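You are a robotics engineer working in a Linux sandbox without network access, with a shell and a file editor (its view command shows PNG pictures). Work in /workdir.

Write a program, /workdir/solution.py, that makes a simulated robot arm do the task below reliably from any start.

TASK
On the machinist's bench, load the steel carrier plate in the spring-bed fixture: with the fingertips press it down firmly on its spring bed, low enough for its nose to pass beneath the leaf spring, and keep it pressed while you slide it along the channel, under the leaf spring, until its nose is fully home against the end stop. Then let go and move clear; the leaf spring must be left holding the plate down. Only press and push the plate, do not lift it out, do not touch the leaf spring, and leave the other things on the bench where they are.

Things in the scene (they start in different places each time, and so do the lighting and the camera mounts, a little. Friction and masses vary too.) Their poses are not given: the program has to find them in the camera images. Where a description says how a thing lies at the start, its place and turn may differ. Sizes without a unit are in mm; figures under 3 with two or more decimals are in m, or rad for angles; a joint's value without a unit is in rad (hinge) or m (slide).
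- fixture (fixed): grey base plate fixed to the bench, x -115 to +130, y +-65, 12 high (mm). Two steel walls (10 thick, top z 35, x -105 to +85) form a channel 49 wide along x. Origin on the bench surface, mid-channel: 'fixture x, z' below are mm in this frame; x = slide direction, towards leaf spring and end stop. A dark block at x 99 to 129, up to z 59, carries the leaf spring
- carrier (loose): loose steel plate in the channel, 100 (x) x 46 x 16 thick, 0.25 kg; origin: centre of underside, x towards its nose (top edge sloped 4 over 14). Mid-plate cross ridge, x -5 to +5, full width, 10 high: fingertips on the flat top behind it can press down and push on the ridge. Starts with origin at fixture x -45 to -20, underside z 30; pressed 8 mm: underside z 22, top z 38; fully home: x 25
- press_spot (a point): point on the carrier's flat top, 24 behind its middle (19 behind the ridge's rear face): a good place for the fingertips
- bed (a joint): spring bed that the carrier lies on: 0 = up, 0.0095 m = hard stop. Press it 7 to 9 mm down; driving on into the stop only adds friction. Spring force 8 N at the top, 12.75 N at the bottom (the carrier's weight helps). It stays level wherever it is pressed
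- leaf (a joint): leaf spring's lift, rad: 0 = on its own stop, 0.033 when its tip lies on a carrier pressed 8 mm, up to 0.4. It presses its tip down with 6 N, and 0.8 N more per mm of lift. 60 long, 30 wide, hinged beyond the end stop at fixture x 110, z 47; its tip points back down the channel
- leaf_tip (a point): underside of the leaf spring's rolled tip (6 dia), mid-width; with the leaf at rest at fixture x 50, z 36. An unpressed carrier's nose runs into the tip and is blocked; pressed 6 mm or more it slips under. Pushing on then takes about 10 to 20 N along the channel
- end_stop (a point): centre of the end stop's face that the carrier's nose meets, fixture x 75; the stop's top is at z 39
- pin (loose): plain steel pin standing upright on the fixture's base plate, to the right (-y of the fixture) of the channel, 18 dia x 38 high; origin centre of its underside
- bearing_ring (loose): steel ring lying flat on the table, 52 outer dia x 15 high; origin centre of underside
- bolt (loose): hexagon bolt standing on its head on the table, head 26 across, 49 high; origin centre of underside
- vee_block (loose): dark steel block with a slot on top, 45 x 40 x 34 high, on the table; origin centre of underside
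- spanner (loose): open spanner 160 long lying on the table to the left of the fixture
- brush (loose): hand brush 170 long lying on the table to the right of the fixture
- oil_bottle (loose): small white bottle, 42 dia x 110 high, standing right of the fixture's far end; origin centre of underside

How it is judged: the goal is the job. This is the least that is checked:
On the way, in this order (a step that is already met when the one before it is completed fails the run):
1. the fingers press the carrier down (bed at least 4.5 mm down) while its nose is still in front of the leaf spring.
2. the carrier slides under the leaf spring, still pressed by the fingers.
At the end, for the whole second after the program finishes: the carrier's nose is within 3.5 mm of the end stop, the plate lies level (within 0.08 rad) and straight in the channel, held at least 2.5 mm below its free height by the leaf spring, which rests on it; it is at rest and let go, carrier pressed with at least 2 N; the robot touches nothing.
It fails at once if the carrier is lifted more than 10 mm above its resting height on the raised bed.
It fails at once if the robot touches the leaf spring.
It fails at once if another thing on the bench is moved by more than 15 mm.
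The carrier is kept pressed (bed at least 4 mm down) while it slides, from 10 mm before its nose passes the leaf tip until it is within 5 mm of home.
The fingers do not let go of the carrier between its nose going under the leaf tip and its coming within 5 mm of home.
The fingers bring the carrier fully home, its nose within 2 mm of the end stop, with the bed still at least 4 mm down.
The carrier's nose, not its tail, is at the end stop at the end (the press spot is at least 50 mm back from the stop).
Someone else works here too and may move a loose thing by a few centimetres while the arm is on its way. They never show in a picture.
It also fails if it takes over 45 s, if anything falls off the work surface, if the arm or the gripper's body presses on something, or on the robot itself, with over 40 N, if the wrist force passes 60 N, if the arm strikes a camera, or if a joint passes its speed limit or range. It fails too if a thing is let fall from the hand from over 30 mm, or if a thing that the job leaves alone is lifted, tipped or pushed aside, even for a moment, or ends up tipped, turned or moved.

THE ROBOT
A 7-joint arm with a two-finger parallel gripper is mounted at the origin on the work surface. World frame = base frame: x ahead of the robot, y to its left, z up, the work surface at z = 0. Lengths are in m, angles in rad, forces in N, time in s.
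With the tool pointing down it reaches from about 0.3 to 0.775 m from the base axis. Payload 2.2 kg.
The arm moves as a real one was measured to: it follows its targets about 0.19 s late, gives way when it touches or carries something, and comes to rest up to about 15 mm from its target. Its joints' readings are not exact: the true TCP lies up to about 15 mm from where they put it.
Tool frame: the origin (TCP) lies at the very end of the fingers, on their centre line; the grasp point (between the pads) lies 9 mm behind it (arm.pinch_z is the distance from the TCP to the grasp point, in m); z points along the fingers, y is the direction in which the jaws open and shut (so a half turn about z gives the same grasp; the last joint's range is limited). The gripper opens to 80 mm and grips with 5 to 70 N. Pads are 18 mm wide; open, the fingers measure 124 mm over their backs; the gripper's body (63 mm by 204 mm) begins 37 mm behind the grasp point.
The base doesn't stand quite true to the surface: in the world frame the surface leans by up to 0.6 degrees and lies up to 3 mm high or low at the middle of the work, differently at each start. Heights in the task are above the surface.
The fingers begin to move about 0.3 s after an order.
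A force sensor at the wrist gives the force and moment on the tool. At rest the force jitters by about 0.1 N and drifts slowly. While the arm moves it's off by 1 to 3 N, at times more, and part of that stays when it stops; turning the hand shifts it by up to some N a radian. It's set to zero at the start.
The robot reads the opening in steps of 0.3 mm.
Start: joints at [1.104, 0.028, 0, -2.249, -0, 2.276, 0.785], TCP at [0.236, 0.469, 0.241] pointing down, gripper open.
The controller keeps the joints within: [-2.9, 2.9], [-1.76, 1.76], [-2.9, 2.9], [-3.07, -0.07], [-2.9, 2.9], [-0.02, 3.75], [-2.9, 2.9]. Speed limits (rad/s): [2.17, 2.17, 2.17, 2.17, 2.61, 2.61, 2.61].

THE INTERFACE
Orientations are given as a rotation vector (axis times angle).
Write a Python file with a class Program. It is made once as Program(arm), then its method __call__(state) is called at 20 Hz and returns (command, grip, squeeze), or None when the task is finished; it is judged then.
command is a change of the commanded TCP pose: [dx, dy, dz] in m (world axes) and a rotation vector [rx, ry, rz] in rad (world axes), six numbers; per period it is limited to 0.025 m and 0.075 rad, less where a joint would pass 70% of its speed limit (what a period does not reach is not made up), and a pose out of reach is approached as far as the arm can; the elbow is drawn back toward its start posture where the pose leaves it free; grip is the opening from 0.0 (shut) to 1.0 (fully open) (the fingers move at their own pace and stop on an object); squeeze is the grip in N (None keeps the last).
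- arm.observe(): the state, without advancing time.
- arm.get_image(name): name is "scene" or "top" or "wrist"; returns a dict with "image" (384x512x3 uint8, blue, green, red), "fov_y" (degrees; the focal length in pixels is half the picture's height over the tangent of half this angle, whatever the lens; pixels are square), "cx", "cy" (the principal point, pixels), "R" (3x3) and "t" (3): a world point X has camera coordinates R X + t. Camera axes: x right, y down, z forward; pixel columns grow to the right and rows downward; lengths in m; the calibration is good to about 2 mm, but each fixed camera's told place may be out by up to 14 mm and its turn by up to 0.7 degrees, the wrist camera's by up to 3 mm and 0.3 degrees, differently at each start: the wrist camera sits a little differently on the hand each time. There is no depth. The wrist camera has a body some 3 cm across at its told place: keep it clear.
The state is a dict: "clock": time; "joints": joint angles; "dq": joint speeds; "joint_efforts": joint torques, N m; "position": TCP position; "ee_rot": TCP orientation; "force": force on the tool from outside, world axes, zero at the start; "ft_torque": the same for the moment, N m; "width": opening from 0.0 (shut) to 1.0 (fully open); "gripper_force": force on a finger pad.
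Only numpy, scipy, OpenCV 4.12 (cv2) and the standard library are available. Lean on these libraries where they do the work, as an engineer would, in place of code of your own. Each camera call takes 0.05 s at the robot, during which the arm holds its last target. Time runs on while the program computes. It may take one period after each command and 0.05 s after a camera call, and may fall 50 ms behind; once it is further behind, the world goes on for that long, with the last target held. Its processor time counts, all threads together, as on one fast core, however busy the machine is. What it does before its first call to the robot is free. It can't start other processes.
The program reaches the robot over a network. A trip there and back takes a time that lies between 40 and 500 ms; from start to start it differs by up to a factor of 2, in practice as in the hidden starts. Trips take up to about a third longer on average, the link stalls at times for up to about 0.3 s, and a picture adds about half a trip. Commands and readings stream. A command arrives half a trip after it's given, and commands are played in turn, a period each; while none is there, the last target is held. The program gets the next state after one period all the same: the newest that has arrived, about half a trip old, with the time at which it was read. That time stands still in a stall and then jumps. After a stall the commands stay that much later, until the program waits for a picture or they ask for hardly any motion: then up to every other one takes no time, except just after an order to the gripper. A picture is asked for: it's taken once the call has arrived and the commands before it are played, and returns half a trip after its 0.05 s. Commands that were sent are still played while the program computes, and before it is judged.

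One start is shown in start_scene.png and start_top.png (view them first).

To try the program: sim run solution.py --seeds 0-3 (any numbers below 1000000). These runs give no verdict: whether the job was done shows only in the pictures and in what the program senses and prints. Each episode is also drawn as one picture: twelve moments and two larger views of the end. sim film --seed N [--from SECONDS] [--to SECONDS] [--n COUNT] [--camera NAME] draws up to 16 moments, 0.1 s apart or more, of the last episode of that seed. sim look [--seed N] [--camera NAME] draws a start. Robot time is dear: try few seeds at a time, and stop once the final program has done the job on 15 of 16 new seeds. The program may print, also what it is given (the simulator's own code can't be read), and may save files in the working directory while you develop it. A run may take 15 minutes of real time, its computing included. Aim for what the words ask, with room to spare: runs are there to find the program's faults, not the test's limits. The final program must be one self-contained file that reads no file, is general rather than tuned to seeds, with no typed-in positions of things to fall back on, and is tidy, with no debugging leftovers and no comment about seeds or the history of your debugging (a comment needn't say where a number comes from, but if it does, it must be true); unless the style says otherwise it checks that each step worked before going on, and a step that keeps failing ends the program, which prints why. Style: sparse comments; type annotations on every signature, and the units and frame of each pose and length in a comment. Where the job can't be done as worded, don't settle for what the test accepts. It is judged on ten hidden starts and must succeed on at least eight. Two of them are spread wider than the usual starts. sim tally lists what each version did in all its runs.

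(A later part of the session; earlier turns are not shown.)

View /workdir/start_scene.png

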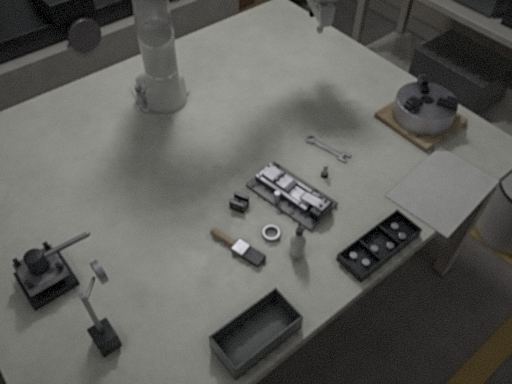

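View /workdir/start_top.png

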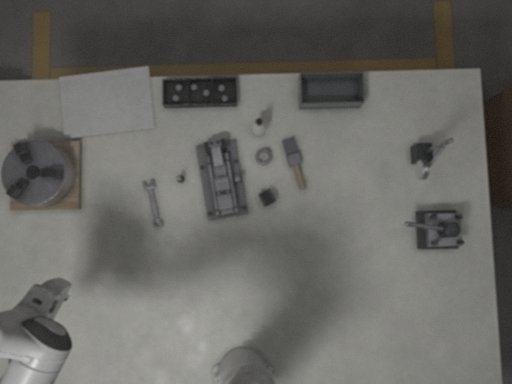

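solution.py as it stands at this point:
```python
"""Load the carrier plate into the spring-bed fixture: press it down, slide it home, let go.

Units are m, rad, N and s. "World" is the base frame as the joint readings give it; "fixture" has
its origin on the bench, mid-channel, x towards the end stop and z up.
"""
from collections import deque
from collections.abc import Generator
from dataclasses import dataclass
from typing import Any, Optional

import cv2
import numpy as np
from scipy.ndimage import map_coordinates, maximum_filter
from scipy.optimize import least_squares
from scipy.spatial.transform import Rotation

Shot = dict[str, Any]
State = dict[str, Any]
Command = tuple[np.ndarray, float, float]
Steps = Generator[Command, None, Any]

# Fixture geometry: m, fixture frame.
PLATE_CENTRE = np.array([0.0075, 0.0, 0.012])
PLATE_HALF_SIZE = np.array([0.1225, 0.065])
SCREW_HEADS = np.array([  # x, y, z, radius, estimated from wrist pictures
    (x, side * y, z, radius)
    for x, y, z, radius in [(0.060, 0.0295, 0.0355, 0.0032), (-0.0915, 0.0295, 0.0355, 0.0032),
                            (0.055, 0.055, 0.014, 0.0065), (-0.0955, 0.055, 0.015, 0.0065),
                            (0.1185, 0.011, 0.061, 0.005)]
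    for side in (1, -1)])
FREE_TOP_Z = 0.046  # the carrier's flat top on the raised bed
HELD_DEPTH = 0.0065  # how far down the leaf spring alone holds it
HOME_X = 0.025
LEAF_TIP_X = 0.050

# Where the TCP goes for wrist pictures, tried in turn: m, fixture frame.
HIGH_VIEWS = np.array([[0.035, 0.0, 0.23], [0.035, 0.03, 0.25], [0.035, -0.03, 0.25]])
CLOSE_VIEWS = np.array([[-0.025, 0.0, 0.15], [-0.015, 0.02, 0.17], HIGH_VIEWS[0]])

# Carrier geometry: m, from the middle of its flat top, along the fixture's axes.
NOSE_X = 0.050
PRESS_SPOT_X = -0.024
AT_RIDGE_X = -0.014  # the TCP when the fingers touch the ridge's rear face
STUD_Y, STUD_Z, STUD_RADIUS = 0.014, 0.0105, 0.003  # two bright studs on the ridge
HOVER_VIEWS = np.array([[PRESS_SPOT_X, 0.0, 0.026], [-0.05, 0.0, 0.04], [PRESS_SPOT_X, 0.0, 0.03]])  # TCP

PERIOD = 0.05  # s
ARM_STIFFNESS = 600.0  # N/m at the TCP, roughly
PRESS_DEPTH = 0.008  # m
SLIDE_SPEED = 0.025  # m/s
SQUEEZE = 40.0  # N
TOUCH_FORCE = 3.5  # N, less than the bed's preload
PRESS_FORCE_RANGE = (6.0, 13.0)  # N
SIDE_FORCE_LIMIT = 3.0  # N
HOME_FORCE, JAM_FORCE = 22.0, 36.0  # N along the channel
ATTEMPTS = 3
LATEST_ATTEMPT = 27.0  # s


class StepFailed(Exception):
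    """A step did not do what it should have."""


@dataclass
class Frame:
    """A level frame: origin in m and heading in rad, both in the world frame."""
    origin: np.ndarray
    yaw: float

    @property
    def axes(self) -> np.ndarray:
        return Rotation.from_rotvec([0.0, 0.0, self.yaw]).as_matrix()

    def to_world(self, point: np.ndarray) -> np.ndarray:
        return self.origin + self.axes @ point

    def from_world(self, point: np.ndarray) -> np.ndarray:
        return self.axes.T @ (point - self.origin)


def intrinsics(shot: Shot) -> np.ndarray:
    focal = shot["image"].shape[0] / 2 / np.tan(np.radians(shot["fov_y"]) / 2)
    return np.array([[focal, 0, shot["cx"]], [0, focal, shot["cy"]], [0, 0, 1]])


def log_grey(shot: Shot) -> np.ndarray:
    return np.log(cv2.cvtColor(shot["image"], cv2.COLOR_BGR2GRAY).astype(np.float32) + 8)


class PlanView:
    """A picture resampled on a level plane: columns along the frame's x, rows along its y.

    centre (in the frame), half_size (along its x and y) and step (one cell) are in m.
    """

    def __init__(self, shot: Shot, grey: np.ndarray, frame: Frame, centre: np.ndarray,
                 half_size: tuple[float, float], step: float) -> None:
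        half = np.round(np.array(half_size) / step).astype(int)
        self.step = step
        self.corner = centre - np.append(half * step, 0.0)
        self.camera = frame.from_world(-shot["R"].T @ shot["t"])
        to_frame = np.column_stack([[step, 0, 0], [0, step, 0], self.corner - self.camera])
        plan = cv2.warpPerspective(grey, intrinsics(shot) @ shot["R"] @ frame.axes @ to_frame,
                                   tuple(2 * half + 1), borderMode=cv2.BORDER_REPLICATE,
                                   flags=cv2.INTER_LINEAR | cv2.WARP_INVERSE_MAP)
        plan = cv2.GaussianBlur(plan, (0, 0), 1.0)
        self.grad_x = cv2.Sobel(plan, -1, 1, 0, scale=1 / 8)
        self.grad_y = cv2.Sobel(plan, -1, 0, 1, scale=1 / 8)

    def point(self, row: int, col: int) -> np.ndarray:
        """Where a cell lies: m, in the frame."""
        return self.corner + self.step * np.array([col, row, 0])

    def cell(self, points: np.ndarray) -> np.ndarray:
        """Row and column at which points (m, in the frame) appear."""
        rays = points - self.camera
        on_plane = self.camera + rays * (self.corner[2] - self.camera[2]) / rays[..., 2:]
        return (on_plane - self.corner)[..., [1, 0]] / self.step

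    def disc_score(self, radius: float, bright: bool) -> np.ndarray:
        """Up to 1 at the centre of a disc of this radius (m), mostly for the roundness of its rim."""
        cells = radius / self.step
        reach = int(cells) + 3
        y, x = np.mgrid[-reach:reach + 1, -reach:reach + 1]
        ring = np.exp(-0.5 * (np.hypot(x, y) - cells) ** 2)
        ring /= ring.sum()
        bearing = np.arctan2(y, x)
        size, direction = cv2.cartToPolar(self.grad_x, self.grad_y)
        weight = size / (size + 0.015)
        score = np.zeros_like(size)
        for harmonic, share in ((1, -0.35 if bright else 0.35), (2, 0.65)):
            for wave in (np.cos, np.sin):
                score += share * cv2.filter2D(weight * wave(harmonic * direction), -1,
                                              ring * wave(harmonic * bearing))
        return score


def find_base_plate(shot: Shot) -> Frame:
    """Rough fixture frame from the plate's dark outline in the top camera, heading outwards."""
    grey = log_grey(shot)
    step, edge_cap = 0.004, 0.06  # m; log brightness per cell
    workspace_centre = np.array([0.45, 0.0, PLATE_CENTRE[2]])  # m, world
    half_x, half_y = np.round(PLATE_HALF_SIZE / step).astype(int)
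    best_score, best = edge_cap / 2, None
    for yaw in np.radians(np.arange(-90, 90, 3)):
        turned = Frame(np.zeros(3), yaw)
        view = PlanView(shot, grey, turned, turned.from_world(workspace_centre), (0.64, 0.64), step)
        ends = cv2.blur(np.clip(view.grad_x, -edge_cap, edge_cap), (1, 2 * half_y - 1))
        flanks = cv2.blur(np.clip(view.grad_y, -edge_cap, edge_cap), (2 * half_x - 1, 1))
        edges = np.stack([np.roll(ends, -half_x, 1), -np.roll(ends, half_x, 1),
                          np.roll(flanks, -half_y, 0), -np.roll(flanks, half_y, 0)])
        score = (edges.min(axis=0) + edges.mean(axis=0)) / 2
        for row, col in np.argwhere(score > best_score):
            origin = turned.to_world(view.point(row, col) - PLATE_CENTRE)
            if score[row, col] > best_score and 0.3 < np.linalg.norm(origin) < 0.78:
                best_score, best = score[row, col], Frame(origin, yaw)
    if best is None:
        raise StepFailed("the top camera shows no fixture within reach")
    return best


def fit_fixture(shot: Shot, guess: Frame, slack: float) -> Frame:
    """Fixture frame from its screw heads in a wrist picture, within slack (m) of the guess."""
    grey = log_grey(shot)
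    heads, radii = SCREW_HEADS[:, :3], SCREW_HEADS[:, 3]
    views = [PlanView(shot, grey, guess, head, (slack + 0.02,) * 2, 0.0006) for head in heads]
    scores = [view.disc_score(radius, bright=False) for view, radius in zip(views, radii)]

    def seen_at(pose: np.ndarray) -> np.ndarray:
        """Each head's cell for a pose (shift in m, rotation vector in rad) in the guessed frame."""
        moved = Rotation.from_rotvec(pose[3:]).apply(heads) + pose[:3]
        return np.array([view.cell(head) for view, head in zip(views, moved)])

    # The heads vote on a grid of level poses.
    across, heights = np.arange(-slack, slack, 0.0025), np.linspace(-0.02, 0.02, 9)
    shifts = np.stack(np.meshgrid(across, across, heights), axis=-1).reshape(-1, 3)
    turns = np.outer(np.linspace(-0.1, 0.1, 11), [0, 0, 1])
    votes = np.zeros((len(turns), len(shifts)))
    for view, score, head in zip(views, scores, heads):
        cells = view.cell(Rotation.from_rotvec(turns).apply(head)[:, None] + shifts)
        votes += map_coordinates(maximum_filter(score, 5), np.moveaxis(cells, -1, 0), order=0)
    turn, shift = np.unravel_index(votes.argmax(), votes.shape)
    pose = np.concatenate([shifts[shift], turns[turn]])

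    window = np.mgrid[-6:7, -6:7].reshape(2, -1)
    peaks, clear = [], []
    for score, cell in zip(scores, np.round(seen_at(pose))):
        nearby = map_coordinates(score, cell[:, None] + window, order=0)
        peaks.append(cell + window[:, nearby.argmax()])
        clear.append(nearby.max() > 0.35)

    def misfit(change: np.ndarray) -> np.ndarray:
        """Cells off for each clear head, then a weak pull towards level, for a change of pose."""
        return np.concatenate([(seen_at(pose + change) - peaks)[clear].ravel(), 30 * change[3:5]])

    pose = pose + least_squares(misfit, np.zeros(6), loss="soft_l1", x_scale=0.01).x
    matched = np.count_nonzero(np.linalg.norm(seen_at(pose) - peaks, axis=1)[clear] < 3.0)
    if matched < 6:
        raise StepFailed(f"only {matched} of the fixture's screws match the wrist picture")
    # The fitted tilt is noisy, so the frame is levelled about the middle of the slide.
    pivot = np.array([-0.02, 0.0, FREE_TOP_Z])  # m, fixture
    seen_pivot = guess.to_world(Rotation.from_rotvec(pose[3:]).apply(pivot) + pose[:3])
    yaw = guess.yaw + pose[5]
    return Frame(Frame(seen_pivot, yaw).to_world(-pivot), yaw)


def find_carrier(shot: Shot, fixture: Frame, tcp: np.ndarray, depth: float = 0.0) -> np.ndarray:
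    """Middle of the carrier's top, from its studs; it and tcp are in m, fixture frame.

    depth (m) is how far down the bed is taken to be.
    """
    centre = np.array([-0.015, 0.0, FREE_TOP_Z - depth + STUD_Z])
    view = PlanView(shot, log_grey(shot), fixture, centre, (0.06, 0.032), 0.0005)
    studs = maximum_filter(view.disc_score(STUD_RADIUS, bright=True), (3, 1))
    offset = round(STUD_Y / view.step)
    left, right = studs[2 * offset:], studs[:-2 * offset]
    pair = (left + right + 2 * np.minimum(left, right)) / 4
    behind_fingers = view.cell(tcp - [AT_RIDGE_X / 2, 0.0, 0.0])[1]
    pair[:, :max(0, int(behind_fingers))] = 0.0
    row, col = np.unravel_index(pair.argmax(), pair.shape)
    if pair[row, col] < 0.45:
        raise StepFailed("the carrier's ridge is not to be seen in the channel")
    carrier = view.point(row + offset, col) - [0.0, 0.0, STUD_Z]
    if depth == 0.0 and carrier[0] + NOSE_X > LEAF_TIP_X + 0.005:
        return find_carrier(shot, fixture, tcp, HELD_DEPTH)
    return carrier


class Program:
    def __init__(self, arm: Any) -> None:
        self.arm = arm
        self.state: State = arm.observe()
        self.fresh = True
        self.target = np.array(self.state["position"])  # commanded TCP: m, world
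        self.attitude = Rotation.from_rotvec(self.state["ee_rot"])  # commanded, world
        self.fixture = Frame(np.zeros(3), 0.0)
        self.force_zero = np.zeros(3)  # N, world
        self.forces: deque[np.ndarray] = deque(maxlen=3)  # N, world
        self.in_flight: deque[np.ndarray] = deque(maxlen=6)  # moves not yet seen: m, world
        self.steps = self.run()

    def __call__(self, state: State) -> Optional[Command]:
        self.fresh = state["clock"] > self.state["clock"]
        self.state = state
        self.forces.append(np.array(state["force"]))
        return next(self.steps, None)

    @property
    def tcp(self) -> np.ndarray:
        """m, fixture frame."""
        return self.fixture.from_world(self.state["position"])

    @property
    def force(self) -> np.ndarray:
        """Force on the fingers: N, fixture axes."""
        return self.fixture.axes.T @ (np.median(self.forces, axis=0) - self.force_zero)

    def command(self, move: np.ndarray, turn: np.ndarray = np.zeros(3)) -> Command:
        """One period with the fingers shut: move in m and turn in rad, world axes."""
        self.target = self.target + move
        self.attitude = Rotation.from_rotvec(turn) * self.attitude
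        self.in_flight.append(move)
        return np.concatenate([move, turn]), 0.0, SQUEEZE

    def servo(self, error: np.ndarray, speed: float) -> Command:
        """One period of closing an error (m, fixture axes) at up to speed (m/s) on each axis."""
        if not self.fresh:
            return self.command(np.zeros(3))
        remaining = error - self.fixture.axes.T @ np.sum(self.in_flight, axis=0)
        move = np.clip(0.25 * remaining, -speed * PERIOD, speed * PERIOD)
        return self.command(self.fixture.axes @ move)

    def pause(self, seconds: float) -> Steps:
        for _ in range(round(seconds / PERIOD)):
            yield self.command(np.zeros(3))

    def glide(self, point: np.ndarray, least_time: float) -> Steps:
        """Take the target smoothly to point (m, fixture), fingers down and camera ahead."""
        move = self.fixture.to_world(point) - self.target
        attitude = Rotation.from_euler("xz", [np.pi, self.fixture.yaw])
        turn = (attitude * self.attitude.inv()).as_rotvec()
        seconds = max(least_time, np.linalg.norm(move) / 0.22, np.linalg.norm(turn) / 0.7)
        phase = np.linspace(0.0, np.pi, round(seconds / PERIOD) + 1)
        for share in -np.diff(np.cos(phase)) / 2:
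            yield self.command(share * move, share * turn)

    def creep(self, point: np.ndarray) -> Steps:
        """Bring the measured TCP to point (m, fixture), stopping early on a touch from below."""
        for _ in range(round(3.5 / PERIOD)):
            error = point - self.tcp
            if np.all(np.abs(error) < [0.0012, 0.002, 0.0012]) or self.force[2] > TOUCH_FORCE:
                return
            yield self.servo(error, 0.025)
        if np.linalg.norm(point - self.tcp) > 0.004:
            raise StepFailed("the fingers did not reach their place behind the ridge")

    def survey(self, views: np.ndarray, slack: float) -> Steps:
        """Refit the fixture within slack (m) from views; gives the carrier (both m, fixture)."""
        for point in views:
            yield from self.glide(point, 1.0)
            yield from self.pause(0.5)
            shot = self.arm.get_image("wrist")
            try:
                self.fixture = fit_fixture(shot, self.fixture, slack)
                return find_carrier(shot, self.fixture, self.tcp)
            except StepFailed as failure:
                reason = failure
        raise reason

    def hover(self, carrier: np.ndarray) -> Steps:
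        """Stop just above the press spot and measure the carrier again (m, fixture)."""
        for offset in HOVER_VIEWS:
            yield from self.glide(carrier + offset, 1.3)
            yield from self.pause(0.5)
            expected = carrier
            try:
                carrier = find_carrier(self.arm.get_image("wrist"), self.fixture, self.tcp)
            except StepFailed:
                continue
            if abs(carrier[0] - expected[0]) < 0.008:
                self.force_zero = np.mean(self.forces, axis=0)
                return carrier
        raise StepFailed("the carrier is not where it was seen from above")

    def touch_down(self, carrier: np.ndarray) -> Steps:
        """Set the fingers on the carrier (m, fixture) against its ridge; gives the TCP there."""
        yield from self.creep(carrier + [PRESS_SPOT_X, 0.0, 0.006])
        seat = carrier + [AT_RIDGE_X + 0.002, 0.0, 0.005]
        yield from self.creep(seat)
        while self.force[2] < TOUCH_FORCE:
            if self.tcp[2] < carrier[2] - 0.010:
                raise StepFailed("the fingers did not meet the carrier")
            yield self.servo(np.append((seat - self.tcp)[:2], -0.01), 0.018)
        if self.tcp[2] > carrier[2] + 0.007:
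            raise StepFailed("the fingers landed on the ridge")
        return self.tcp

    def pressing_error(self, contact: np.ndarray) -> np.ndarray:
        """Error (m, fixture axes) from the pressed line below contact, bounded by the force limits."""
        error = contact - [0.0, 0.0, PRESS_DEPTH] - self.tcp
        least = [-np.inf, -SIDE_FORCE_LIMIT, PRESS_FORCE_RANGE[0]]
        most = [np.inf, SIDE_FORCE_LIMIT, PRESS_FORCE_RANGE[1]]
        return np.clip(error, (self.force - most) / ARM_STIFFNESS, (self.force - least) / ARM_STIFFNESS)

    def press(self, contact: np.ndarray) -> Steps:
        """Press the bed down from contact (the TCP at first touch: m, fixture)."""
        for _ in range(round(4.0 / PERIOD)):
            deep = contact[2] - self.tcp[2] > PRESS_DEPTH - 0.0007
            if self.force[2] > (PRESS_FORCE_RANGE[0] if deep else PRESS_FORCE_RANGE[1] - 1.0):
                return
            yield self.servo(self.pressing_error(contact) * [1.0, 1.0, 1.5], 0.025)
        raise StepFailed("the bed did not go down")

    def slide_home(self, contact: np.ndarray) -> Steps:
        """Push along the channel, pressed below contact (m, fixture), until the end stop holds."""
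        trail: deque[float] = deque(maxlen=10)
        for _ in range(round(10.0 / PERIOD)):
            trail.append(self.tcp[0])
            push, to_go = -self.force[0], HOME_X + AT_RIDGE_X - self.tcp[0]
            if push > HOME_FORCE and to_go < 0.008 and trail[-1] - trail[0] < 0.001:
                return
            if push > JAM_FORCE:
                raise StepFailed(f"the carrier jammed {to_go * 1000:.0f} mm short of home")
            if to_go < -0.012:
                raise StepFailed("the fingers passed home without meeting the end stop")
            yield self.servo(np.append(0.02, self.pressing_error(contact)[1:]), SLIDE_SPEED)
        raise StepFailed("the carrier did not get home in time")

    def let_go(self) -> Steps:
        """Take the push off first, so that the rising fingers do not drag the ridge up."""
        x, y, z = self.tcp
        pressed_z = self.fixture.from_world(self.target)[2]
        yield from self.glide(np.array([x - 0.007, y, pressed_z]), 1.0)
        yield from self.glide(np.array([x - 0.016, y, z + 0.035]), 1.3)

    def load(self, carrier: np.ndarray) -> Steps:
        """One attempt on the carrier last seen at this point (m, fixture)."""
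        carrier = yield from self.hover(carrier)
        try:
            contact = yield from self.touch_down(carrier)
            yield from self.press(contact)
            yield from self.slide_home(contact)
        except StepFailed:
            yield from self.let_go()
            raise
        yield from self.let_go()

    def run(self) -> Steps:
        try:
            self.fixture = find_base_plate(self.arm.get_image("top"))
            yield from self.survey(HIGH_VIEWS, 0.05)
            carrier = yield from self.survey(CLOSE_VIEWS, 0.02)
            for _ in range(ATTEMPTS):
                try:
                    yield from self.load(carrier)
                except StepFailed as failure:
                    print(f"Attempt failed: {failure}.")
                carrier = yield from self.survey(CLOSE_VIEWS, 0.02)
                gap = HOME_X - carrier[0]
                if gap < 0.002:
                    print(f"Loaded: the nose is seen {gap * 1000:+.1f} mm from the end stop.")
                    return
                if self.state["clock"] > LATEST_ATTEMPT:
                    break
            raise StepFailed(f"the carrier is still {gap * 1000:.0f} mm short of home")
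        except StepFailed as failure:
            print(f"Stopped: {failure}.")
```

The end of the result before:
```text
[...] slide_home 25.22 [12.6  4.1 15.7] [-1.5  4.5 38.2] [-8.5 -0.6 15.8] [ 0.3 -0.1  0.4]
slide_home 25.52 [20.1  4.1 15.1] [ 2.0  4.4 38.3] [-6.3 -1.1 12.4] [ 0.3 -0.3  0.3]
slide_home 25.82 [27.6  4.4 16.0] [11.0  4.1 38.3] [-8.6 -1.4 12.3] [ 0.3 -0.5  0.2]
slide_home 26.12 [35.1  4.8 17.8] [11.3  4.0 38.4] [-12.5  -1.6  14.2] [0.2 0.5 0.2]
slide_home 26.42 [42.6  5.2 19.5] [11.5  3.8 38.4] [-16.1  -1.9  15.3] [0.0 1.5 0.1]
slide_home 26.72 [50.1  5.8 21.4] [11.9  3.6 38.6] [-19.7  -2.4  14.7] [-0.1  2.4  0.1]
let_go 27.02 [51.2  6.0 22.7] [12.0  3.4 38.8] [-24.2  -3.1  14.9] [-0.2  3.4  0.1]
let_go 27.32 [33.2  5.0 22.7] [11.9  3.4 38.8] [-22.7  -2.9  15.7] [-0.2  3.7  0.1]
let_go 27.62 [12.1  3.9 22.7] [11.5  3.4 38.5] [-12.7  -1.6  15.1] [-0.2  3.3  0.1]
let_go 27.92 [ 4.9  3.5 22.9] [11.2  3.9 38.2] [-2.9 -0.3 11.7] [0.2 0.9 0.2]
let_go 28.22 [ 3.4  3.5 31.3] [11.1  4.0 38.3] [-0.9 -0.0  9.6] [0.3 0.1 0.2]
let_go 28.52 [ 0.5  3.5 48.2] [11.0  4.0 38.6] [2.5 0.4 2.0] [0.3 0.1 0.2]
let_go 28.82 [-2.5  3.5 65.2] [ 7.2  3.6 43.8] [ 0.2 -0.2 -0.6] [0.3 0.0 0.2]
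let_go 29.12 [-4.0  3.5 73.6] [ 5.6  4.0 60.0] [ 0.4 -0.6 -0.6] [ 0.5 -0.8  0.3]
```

```bash
cd /workdir; python3 - <<'E'
s=open('solution.py').read()
def rep(a,b):
    global s
    assert s.count(a)==1,a
    s=s.replace(a,b)
rep('''        seat = carrier + [AT_RIDGE_X + 0.002, 0.0, 0.005]
''','''        # A slight nudge closes the gap to the ridge, unless the nose is already near the leaf.
        nudge = 0.002 if carrier[0] + NOSE_X < LEAF_TIP_X - 0.016 else -0.003
        seat = carrier + [AT_RIDGE_X + nudge, 0.0, 0.005]
''')
rep('''        trail: deque[float] = deque(maxlen=10)
        for _ in range(round(10.0 / PERIOD)):
            trail.append(self.tcp[0])
''','''        trail: deque[float] = deque(maxlen=10)
        depths = []
        for _ in range(round(10.0 / PERIOD)):
            trail.append(self.tcp[0])
            depths.append(contact[2] - self.tcp[2])
''')
rep('''trail[-1] - trail[0] < 0.001:
''','''trail[-1] - trail[0] < 0.001:
                print(f"Slid to the stop, pressed {min(depths) * 1000:.1f} to {max(depths) * 1000:.1f} mm.")
''')
rep('''HOVER_VIEWS = np.array([[PRESS_SPOT_X, 0.0, 0.026], [-0.05, 0.0, 0.04], [PRESS_SPOT_X, 0.0, 0.03]])  # TCP
''','''
# Where the TCP goes for the last look, tried in turn: m, from the middle of the carrier's top.
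HOVER_VIEWS = np.array([[PRESS_SPOT_X, 0.0, 0.026], [-0.05, 0.0, 0.04], [PRESS_SPOT_X, 0.0, 0.03]])
''')
rep('LATEST_ATTEMPT = 27.0  # s','LATEST_ATTEMPT = 27.0  # s; a later one might not finish in time')
open('solution.py','w').write(s)
E
sed -n '215,400p' solution.py; sim run solution.py --seeds 100-107
```

```text
    view = PlanView(shot, log_grey(shot), fixture, centre, (0.06, 0.032), 0.0005)
    studs = maximum_filter(view.disc_score(STUD_RADIUS, bright=True), (3, 1))
    offset = round(STUD_Y / view.step)
    left, right = studs[2 * offset:], studs[:-2 * offset]
    pair = (left + right + 2 * np.minimum(left, right)) / 4
    behind_fingers = view.cell(tcp - [AT_RIDGE_X / 2, 0.0, 0.0])[1]
    pair[:, :max(0, int(behind_fingers))] = 0.0
    row, col = np.unravel_index(pair.argmax(), pair.shape)
    if pair[row, col] < 0.45:
        raise StepFailed("the carrier's ridge is not to be seen in the channel")
    carrier = view.point(row + offset, col) - [0.0, 0.0, STUD_Z]
    if depth == 0.0 and carrier[0] + NOSE_X > LEAF_TIP_X + 0.005:
        return find_carrier(shot, fixture, tcp, HELD_DEPTH)
    return carrier


class Program:
    def __init__(self, arm: Any) -> None:
        self.arm = arm
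        self.state: State = arm.observe()
        self.fresh = True
        self.target = np.array(self.state["position"])  # commanded TCP: m, world
        self.attitude = Rotation.from_rotvec(self.state["ee_rot"])  # commanded, world
        self.fixture = Frame(np.zeros(3), 0.0)
        self.force_zero = np.zeros(3)  # N, world
        self.forces: deque[np.ndarray] = deque(maxlen=3)  # N, world
        self.in_flight: deque[np.ndarray] = deque(maxlen=6)  # moves not yet seen: m, world
        self.steps = self.run()

    def __call__(self, state: State) -> Optional[Command]:
        self.fresh = state["clock"] > self.state["clock"]
        self.state = state
        self.forces.append(np.array(state["force"]))
        return next(self.steps, None)

    @property
    def tcp(self) -> np.ndarray:
        """m, fixture frame."""
        return self.fixture.from_world(self.state["position"])

    @property
    def force(self) -> np.ndarray:
        """Force on the fingers: N, fixture axes."""
        return self.fixture.axes.T @ (np.median(self.forces, axis=0) - self.force_zero)

    def command(self, move: np.ndarray, turn: np.ndarray = np.zeros(3)) -> Command:
        """One period with the fingers shut: move in m and turn in rad, world axes."""
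        self.target = self.target + move
        self.attitude = Rotation.from_rotvec(turn) * self.attitude
        self.in_flight.append(move)
        return np.concatenate([move, turn]), 0.0, SQUEEZE

    def servo(self, error: np.ndarray, speed: float) -> Command:
        """One period of closing an error (m, fixture axes) at up to speed (m/s) on each axis."""
        if not self.fresh:
            return self.command(np.zeros(3))
        remaining = error - self.fixture.axes.T @ np.sum(self.in_flight, axis=0)
        move = np.clip(0.25 * remaining, -speed * PERIOD, speed * PERIOD)
        return self.command(self.fixture.axes @ move)

    def pause(self, seconds: float) -> Steps:
        for _ in range(round(seconds / PERIOD)):
            yield self.command(np.zeros(3))

    def glide(self, point: np.ndarray, least_time: float) -> Steps:
        """Take the target smoothly to point (m, fixture), fingers down and camera ahead."""
        move = self.fixture.to_world(point) - self.target
        attitude = Rotation.from_euler("xz", [np.pi, self.fixture.yaw])
        turn = (attitude * self.attitude.inv()).as_rotvec()
        seconds = max(least_time, np.linalg.norm(move) / 0.22, np.linalg.norm(turn) / 0.7)
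        phase = np.linspace(0.0, np.pi, round(seconds / PERIOD) + 1)
        for share in -np.diff(np.cos(phase)) / 2:
            yield self.command(share * move, share * turn)

    def creep(self, point: np.ndarray) -> Steps:
        """Bring the measured TCP to point (m, fixture), stopping early on a touch from below."""
        for _ in range(round(3.5 / PERIOD)):
            error = point - self.tcp
            if np.all(np.abs(error) < [0.0012, 0.002, 0.0012]) or self.force[2] > TOUCH_FORCE:
                return
            yield self.servo(error, 0.025)
        if np.linalg.norm(point - self.tcp) > 0.004:
            raise StepFailed("the fingers did not reach their place behind the ridge")

    def survey(self, views: np.ndarray, slack: float) -> Steps:
        """Refit the fixture within slack (m) from views; gives the carrier (both m, fixture)."""
        for point in views:
            yield from self.glide(point, 1.0)
            yield from self.pause(0.5)
            shot = self.arm.get_image("wrist")
            try:
                self.fixture = fit_fixture(shot, self.fixture, slack)
                return find_carrier(shot, self.fixture, self.tcp)
            except StepFailed as failure:
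                reason = failure
        raise reason

    def hover(self, carrier: np.ndarray) -> Steps:
        """Stop just above the press spot and measure the carrier again (m, fixture)."""
        for offset in HOVER_VIEWS:
            yield from self.glide(carrier + offset, 1.3)
            yield from self.pause(0.5)
            expected = carrier
            try:
                carrier = find_carrier(self.arm.get_image("wrist"), self.fixture, self.tcp)
            except StepFailed:
                continue
            if abs(carrier[0] - expected[0]) < 0.008:
                self.force_zero = np.mean(self.forces, axis=0)
                return carrier
        raise StepFailed("the carrier is not where it was seen from above")

    def touch_down(self, carrier: np.ndarray) -> Steps:
        """Set the fingers on the carrier (m, fixture) against its ridge; gives the TCP there."""
        yield from self.creep(carrier + [PRESS_SPOT_X, 0.0, 0.006])
        # A slight nudge closes the gap to the ridge, unless the nose is already near the leaf.
        nudge = 0.002 if carrier[0] + NOSE_X < LEAF_TIP_X - 0.016 else -0.003
        seat = carrier + [AT_RIDGE_X + nudge, 0.0, 0.005]
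        yield from self.creep(seat)
        while self.force[2] < TOUCH_FORCE:
            if self.tcp[2] < carrier[2] - 0.010:
                raise StepFailed("the fingers did not meet the carrier")
            yield self.servo(np.append((seat - self.tcp)[:2], -0.01), 0.018)
        if self.tcp[2] > carrier[2] + 0.007:
            raise StepFailed("the fingers landed on the ridge")
        return self.tcp

    def pressing_error(self, contact: np.ndarray) -> np.ndarray:
        """Error (m, fixture axes) from the pressed line below contact, bounded by the force limits."""
        error = contact - [0.0, 0.0, PRESS_DEPTH] - self.tcp
        least = [-np.inf, -SIDE_FORCE_LIMIT, PRESS_FORCE_RANGE[0]]
        most = [np.inf, SIDE_FORCE_LIMIT, PRESS_FORCE_RANGE[1]]
        return np.clip(error, (self.force - most) / ARM_STIFFNESS, (self.force - least) / ARM_STIFFNESS)

    def press(self, contact: np.ndarray) -> Steps:
        """Press the bed down from contact (the TCP at first touch: m, fixture)."""
        for _ in range(round(4.0 / PERIOD)):
            deep = contact[2] - self.tcp[2] > PRESS_DEPTH - 0.0007
            if self.force[2] > (PRESS_FORCE_RANGE[0] if deep else PRESS_FORCE_RANGE[1] - 1.0):
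                return
            yield self.servo(self.pressing_error(contact) * [1.0, 1.0, 1.5], 0.025)
        raise StepFailed("the bed did not go down")

    def slide_home(self, contact: np.ndarray) -> Steps:
        """Push along the channel, pressed below contact (m, fixture), until the end stop holds."""
        trail: deque[float] = deque(maxlen=10)
        depths = []
        for _ in range(round(10.0 / PERIOD)):
            trail.append(self.tcp[0])
            depths.append(contact[2] - self.tcp[2])
            push, to_go = -self.force[0], HOME_X + AT_RIDGE_X - self.tcp[0]
            if push > HOME_FORCE and to_go < 0.008 and trail[-1] - trail[0] < 0.001:
                print(f"Slid to the stop, pressed {min(depths) * 1000:.1f} to {max(depths) * 1000:.1f} mm.")
                return
            if push > JAM_FORCE:
                raise StepFailed(f"the carrier jammed {to_go * 1000:.0f} mm short of home")
            if to_go < -0.012:
                raise StepFailed("the fingers passed home without meeting the end stop")
            yield self.servo(np.append(0.02, self.pressing_error(contact)[1:]), SLIDE_SPEED)
        raise StepFailed("the carrier did not get home in time")

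    def let_go(self) -> Steps:
        """Take the push off first, so that the rising fingers do not drag the ridge up."""
        x, y, z = self.tcp
        pressed_z = self.fixture.from_world(self.target)[2]
        yield from self.glide(np.array([x - 0.007, y, pressed_z]), 1.0)
        yield from self.glide(np.array([x - 0.016, y, z + 0.035]), 1.3)

    def load(self, carrier: np.ndarray) -> Steps:
        """One attempt on the carrier last seen at this point (m, fixture)."""
        carrier = yield from self.hover(carrier)
        try:
            contact = yield from self.touch_down(carrier)
            yield from self.press(contact)
            yield from self.slide_home(contact)
        except StepFailed:
            yield from self.let_go()
            raise
        yield from self.let_go()

    def run(self) -> Steps:
        try:
            self.fixture = find_base_plate(self.arm.get_image("top"))
            yield from self.survey(HIGH_VIEWS, 0.05)
            carrier = yield from self.survey(CLOSE_VIEWS, 0.02)
            for _ in range(ATTEMPTS):
seed 100: ran (21.51 s, 1.31 s of it while the program computed)
  peaks (forces smoothed over 0.04 s; joint_speed as a share of its limit): {'wrist_N': 27.55, 'joint_speed': 0.2}
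  printed:
    Slid to the stop, pressed 7.2 to 9.2 mm.
    Loaded: the nose is seen +0.5 mm from the end stop.
seed 101: ran (22.57 s, 1.26 s of it while the program computed)
  peaks (forces smoothed over 0.04 s; joint_speed as a share of its limit): {'wrist_N': 28.65, 'joint_speed': 0.21}
  printed:
    Slid to the stop, pressed 7.1 to 8.5 mm.
    Loaded: the nose is seen -0.0 mm from the end stop.
seed 102: ran (22.15 s, 1.27 s of it while the program computed)
  peaks (forces smoothed over 0.04 s; joint_speed as a share of its limit): {'wrist_N': 28.11, 'joint_speed': 0.21}
  printed:
    Slid to the stop, pressed 7.1 to 9.4 mm.
    Loaded: the nose is seen -0.0 mm from the end stop.
seed 103: ran (21.99 s, 1.27 s of it while the program computed)
  peaks (forces smoothed over 0.04 s; joint_speed as a share of its limit): {'wrist_N': 27.94, 'joint_speed': 0.25}
  printed:
    Slid to the stop, pressed 7.3 to 9.2 mm.
    Loaded: the nose is seen -0.0 mm from the end stop.
seed 104: ran (21.52 s, 1.13 s of it while the program computed)
  peaks (forces smoothed over 0.04 s; joint_speed as a share of its limit): {'wrist_N': 27.79, 'joint_speed': 0.19}
  printed:
    Slid to the stop, pressed 7.1 to 9.2 mm.
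    Loaded: the nose is seen -0.5 mm from the end stop.
seed 105: ran (21.85 s, 1.12 s of it while the program computed)
  peaks (forces smoothed over 0.04 s; joint_speed as a share of its limit): {'wrist_N': 29.1, 'joint_speed': 0.23}
  printed:
    Slid to the stop, pressed 7.3 to 9.5 mm.
    Loaded: the nose is seen -0.5 mm from the end stop.
seed 106: ran (22.36 s, 1.15 s of it while the program computed)
  peaks (forces smoothed over 0.04 s; joint_speed as a share of its limit): {'wrist_N': 29.43, 'joint_speed': 0.23}
  printed:
    Slid to the stop, pressed 7.3 to 9.2 mm.
    Loaded: the nose is seen +0.5 mm from the end stop.
seed 107: ran (22.12 s, 1.2 s of it while the program computed)
  peaks (forces smoothed over 0.04 s; joint_speed as a share of its limit): {'wrist_N': 28.14, 'joint_speed': 0.22}
  printed:
    Slid to the stop, pressed 7.0 to 9.5 mm.
    Loaded: the nose is seen -0.0 mm from the end stop.
seed 100 drawn, picture: /workdir/pics/film_24_100.png
seed 101 drawn, picture: /workdir/pics/film_24_101.png
seed 102 drawn, picture: /workdir/pics/film_24_102.png
seed 103 drawn, picture: /workdir/pics/film_24_103.png
seed 104 drawn, picture: /workdir/pics/film_24_104.png
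seed 105 drawn, picture: /workdir/pics/film_24_105.png
seed 106 drawn, picture: /workdir/pics/film_24_106.png
seed 107 drawn, picture: /workdir/pics/film_24_107.png
8 run
```

```bash
cd /workdir; sim run solution.py --seeds 108-115 | grep -v drawn; python3 -c "
import cv2,numpy as np,glob
I=[cv2.imread(glob.glob(f'pics/film_*_{s}.png')[0]) for s in range(100,116)]
W=[cv2.resize(i[675:,:600],(480,360),interpolation=cv2.INTER_AREA) for i in I]
cv2.imwrite('m.png',np.vstack([np.hstack(W[k:k+4]) for k in range(0,16,4)]))
P=[cv2.resize(np.hstack([i[60:180,80:240],i[510:630,980:1140]]),None,fx=1.5,fy=1.5,interpolation=cv2.INTER_CUBIC) for i in I]
cv2.imwrite('m2.png',np.vstack([np.hstack(P[k:k+4]) for k in range(0,16,4)]))"; sim tally
```

View /workdir/m.png

View /workdir/m2.png

```text
seed 108: ran (22.08 s, 1.36 s of it while the program computed)
  peaks (forces smoothed over 0.04 s; joint_speed as a share of its limit): {'wrist_N': 28.28, 'joint_speed': 0.24}
  printed:
    Slid to the stop, pressed 7.1 to 8.6 mm.
    Loaded: the nose is seen -0.0 mm from the end stop.
seed 109: ran (20.56 s, 1.32 s of it while the program computed)
  peaks (forces smoothed over 0.04 s; joint_speed as a share of its limit): {'wrist_N': 28.92, 'joint_speed': 0.21}
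  printed:
    Slid to the stop, pressed 7.5 to 8.6 mm.
    Loaded: the nose is seen +0.5 mm from the end stop.
seed 110: ran (22.3 s, 1.4 s of it while the program computed)
  peaks (forces smoothed over 0.04 s; joint_speed as a share of its limit): {'wrist_N': 28.83, 'joint_speed': 0.21}
  printed:
    Slid to the stop, pressed 7.2 to 8.5 mm.
    Loaded: the nose is seen -0.0 mm from the end stop.
seed 111: ran (23.0 s, 1.34 s of it while the program computed)
  peaks (forces smoothed over 0.04 s; joint_speed as a share of its limit): {'wrist_N': 28.07, 'joint_speed': 0.26}
  printed:
    Slid to the stop, pressed 7.3 to 9.5 mm.
    Loaded: the nose is seen +0.5 mm from the end stop.
seed 112: ran (22.55 s, 1.18 s of it while the program computed)
  peaks (forces smoothed over 0.04 s; joint_speed as a share of its limit): {'wrist_N': 29.37, 'joint_speed': 0.23}
  printed:
    Slid to the stop, pressed 7.2 to 8.6 mm.
    Loaded: the nose is seen -0.5 mm from the end stop.
seed 113: ran (22.92 s, 1.23 s of it while the program computed)
  peaks (forces smoothed over 0.04 s; joint_speed as a share of its limit): {'wrist_N': 27.65, 'joint_speed': 0.25}
  printed:
    Slid to the stop, pressed 7.1 to 9.0 mm.
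    Loaded: the nose is seen -0.0 mm from the end stop.
seed 114: ran (22.32 s, 1.2 s of it while the program computed)
  peaks (forces smoothed over 0.04 s; joint_speed as a share of its limit): {'wrist_N': 27.37, 'joint_speed': 0.28}
  printed:
    Slid to the stop, pressed 7.3 to 9.3 mm.
    Loaded: the nose is seen -0.5 mm from the end stop.
seed 115: ran (22.97 s, 1.16 s of it while the program computed)
  peaks (forces smoothed over 0.04 s; joint_speed as a share of its limit): {'wrist_N': 28.07, 'joint_speed': 0.24}
  printed:
    Slid to the stop, pressed 7.1 to 9.5 mm.
    Loaded: the nose is seen -0.5 mm from the end stop.
8 run
version 1, probe0.py: 1 runs, on seeds 0; peak wrist force 1 N, highest fall 0 mm, largest shift of a thing to be left alone 0 mm
version 2, p1.py: 4 runs, on seeds 1,7,13,18; peak wrist force 1 N, highest fall 0 mm, largest shift of a thing to be left alone 0 mm
version 3, p2.py: 2 runs, on seeds 2-3; peak wrist force 40 N, highest fall 0 mm, largest shift of a thing to be left alone 0 mm
version 4, dev.py: 2 runs, on seeds 4-5; peak wrist force 28 N, highest fall 0 mm, largest shift of a thing to be left alone 0 mm
version 5, dev.py: 4 runs, on seeds 6-9; peak wrist force 30 N, highest fall 0 mm, largest shift of a thing to be left alone 0 mm
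version 6, d1.py: 1 runs, on seeds 10; peak wrist force 9 N, highest fall 0 mm, largest shift of a thing to be left alone 0 mm
version 7, d2.py: 1 runs, on seeds 11; peak wrist force 29 N, highest fall 0 mm, largest shift of a thing to be left alone 0 mm
version 8, d1.py: 1 runs, on seeds 10; peak wrist force 29 N, highest fall 0 mm, largest shift of a thing to be left alone 0 mm
version 9, solution.py as it stands: 16 runs, on seeds 100-115; peak wrist force 29 N, highest fall 0 mm, largest shift of a thing to be left alone 0 mm
```

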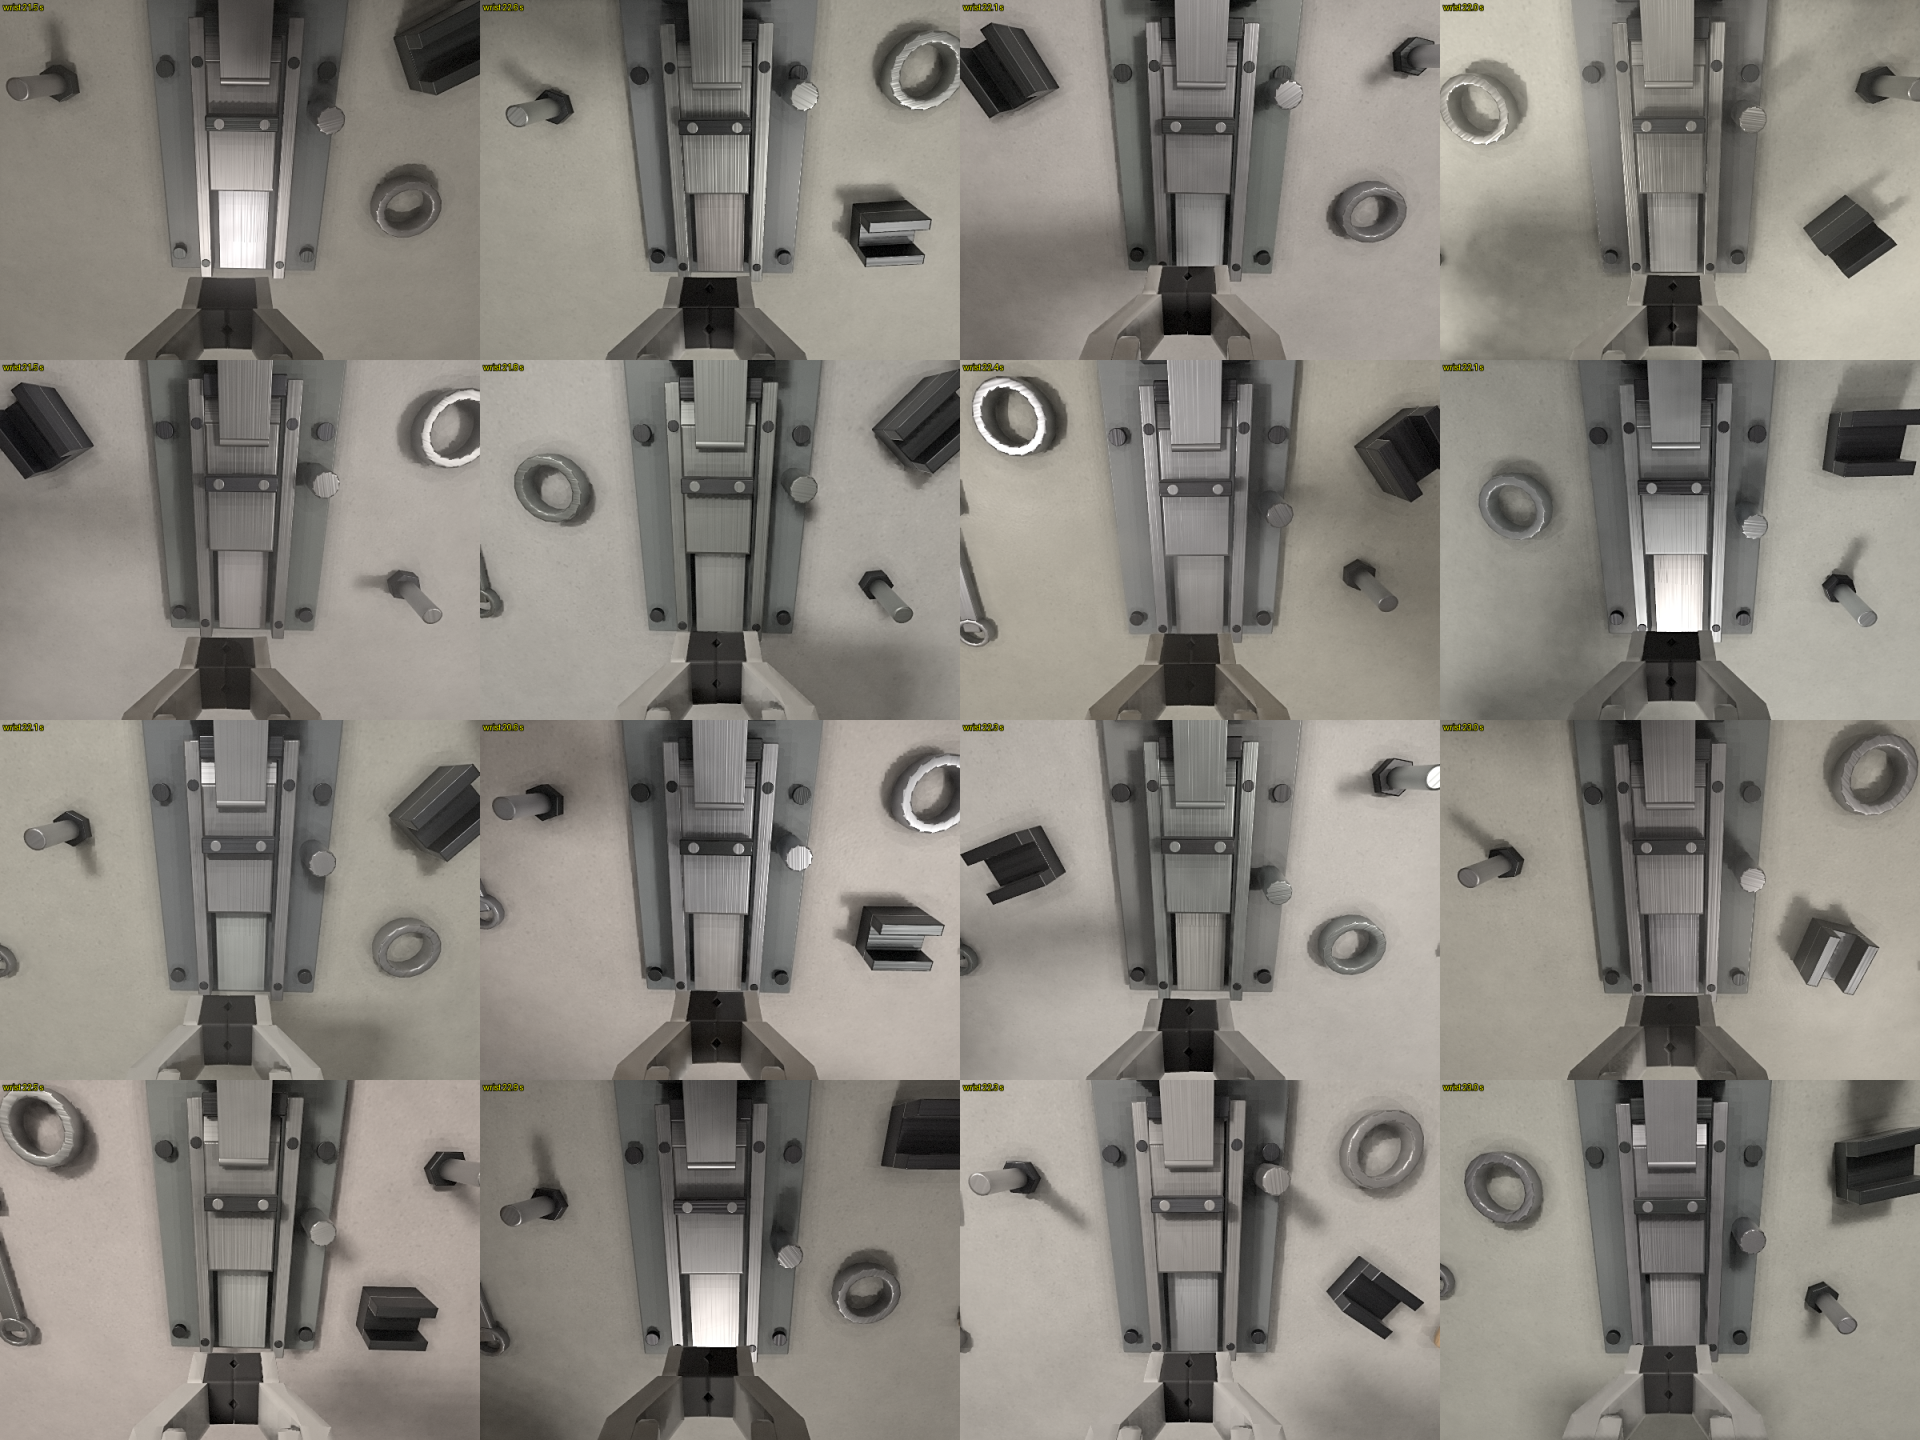

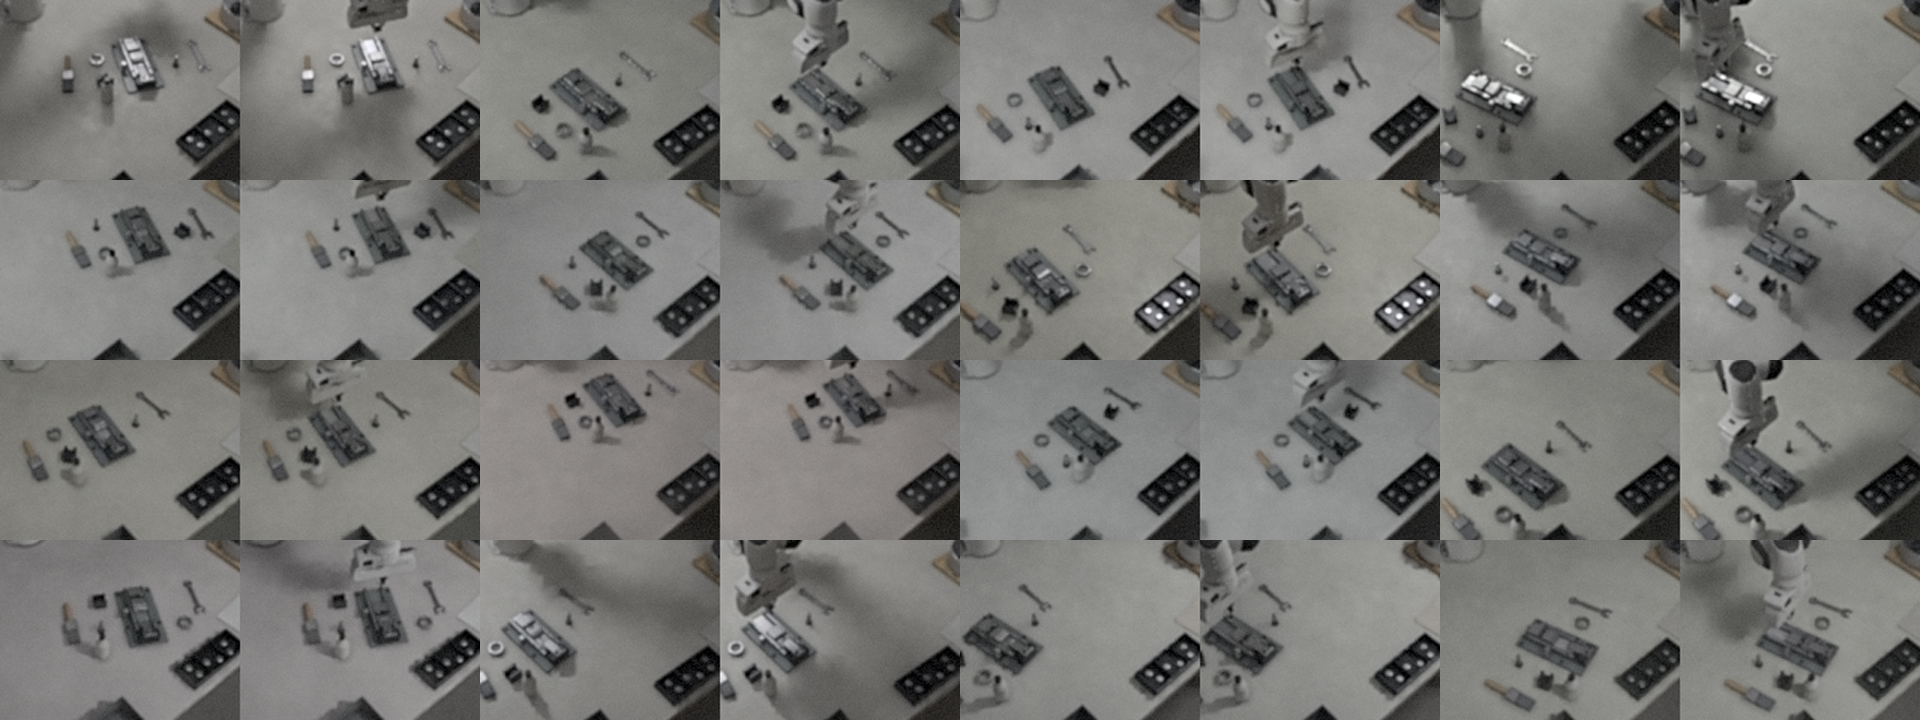

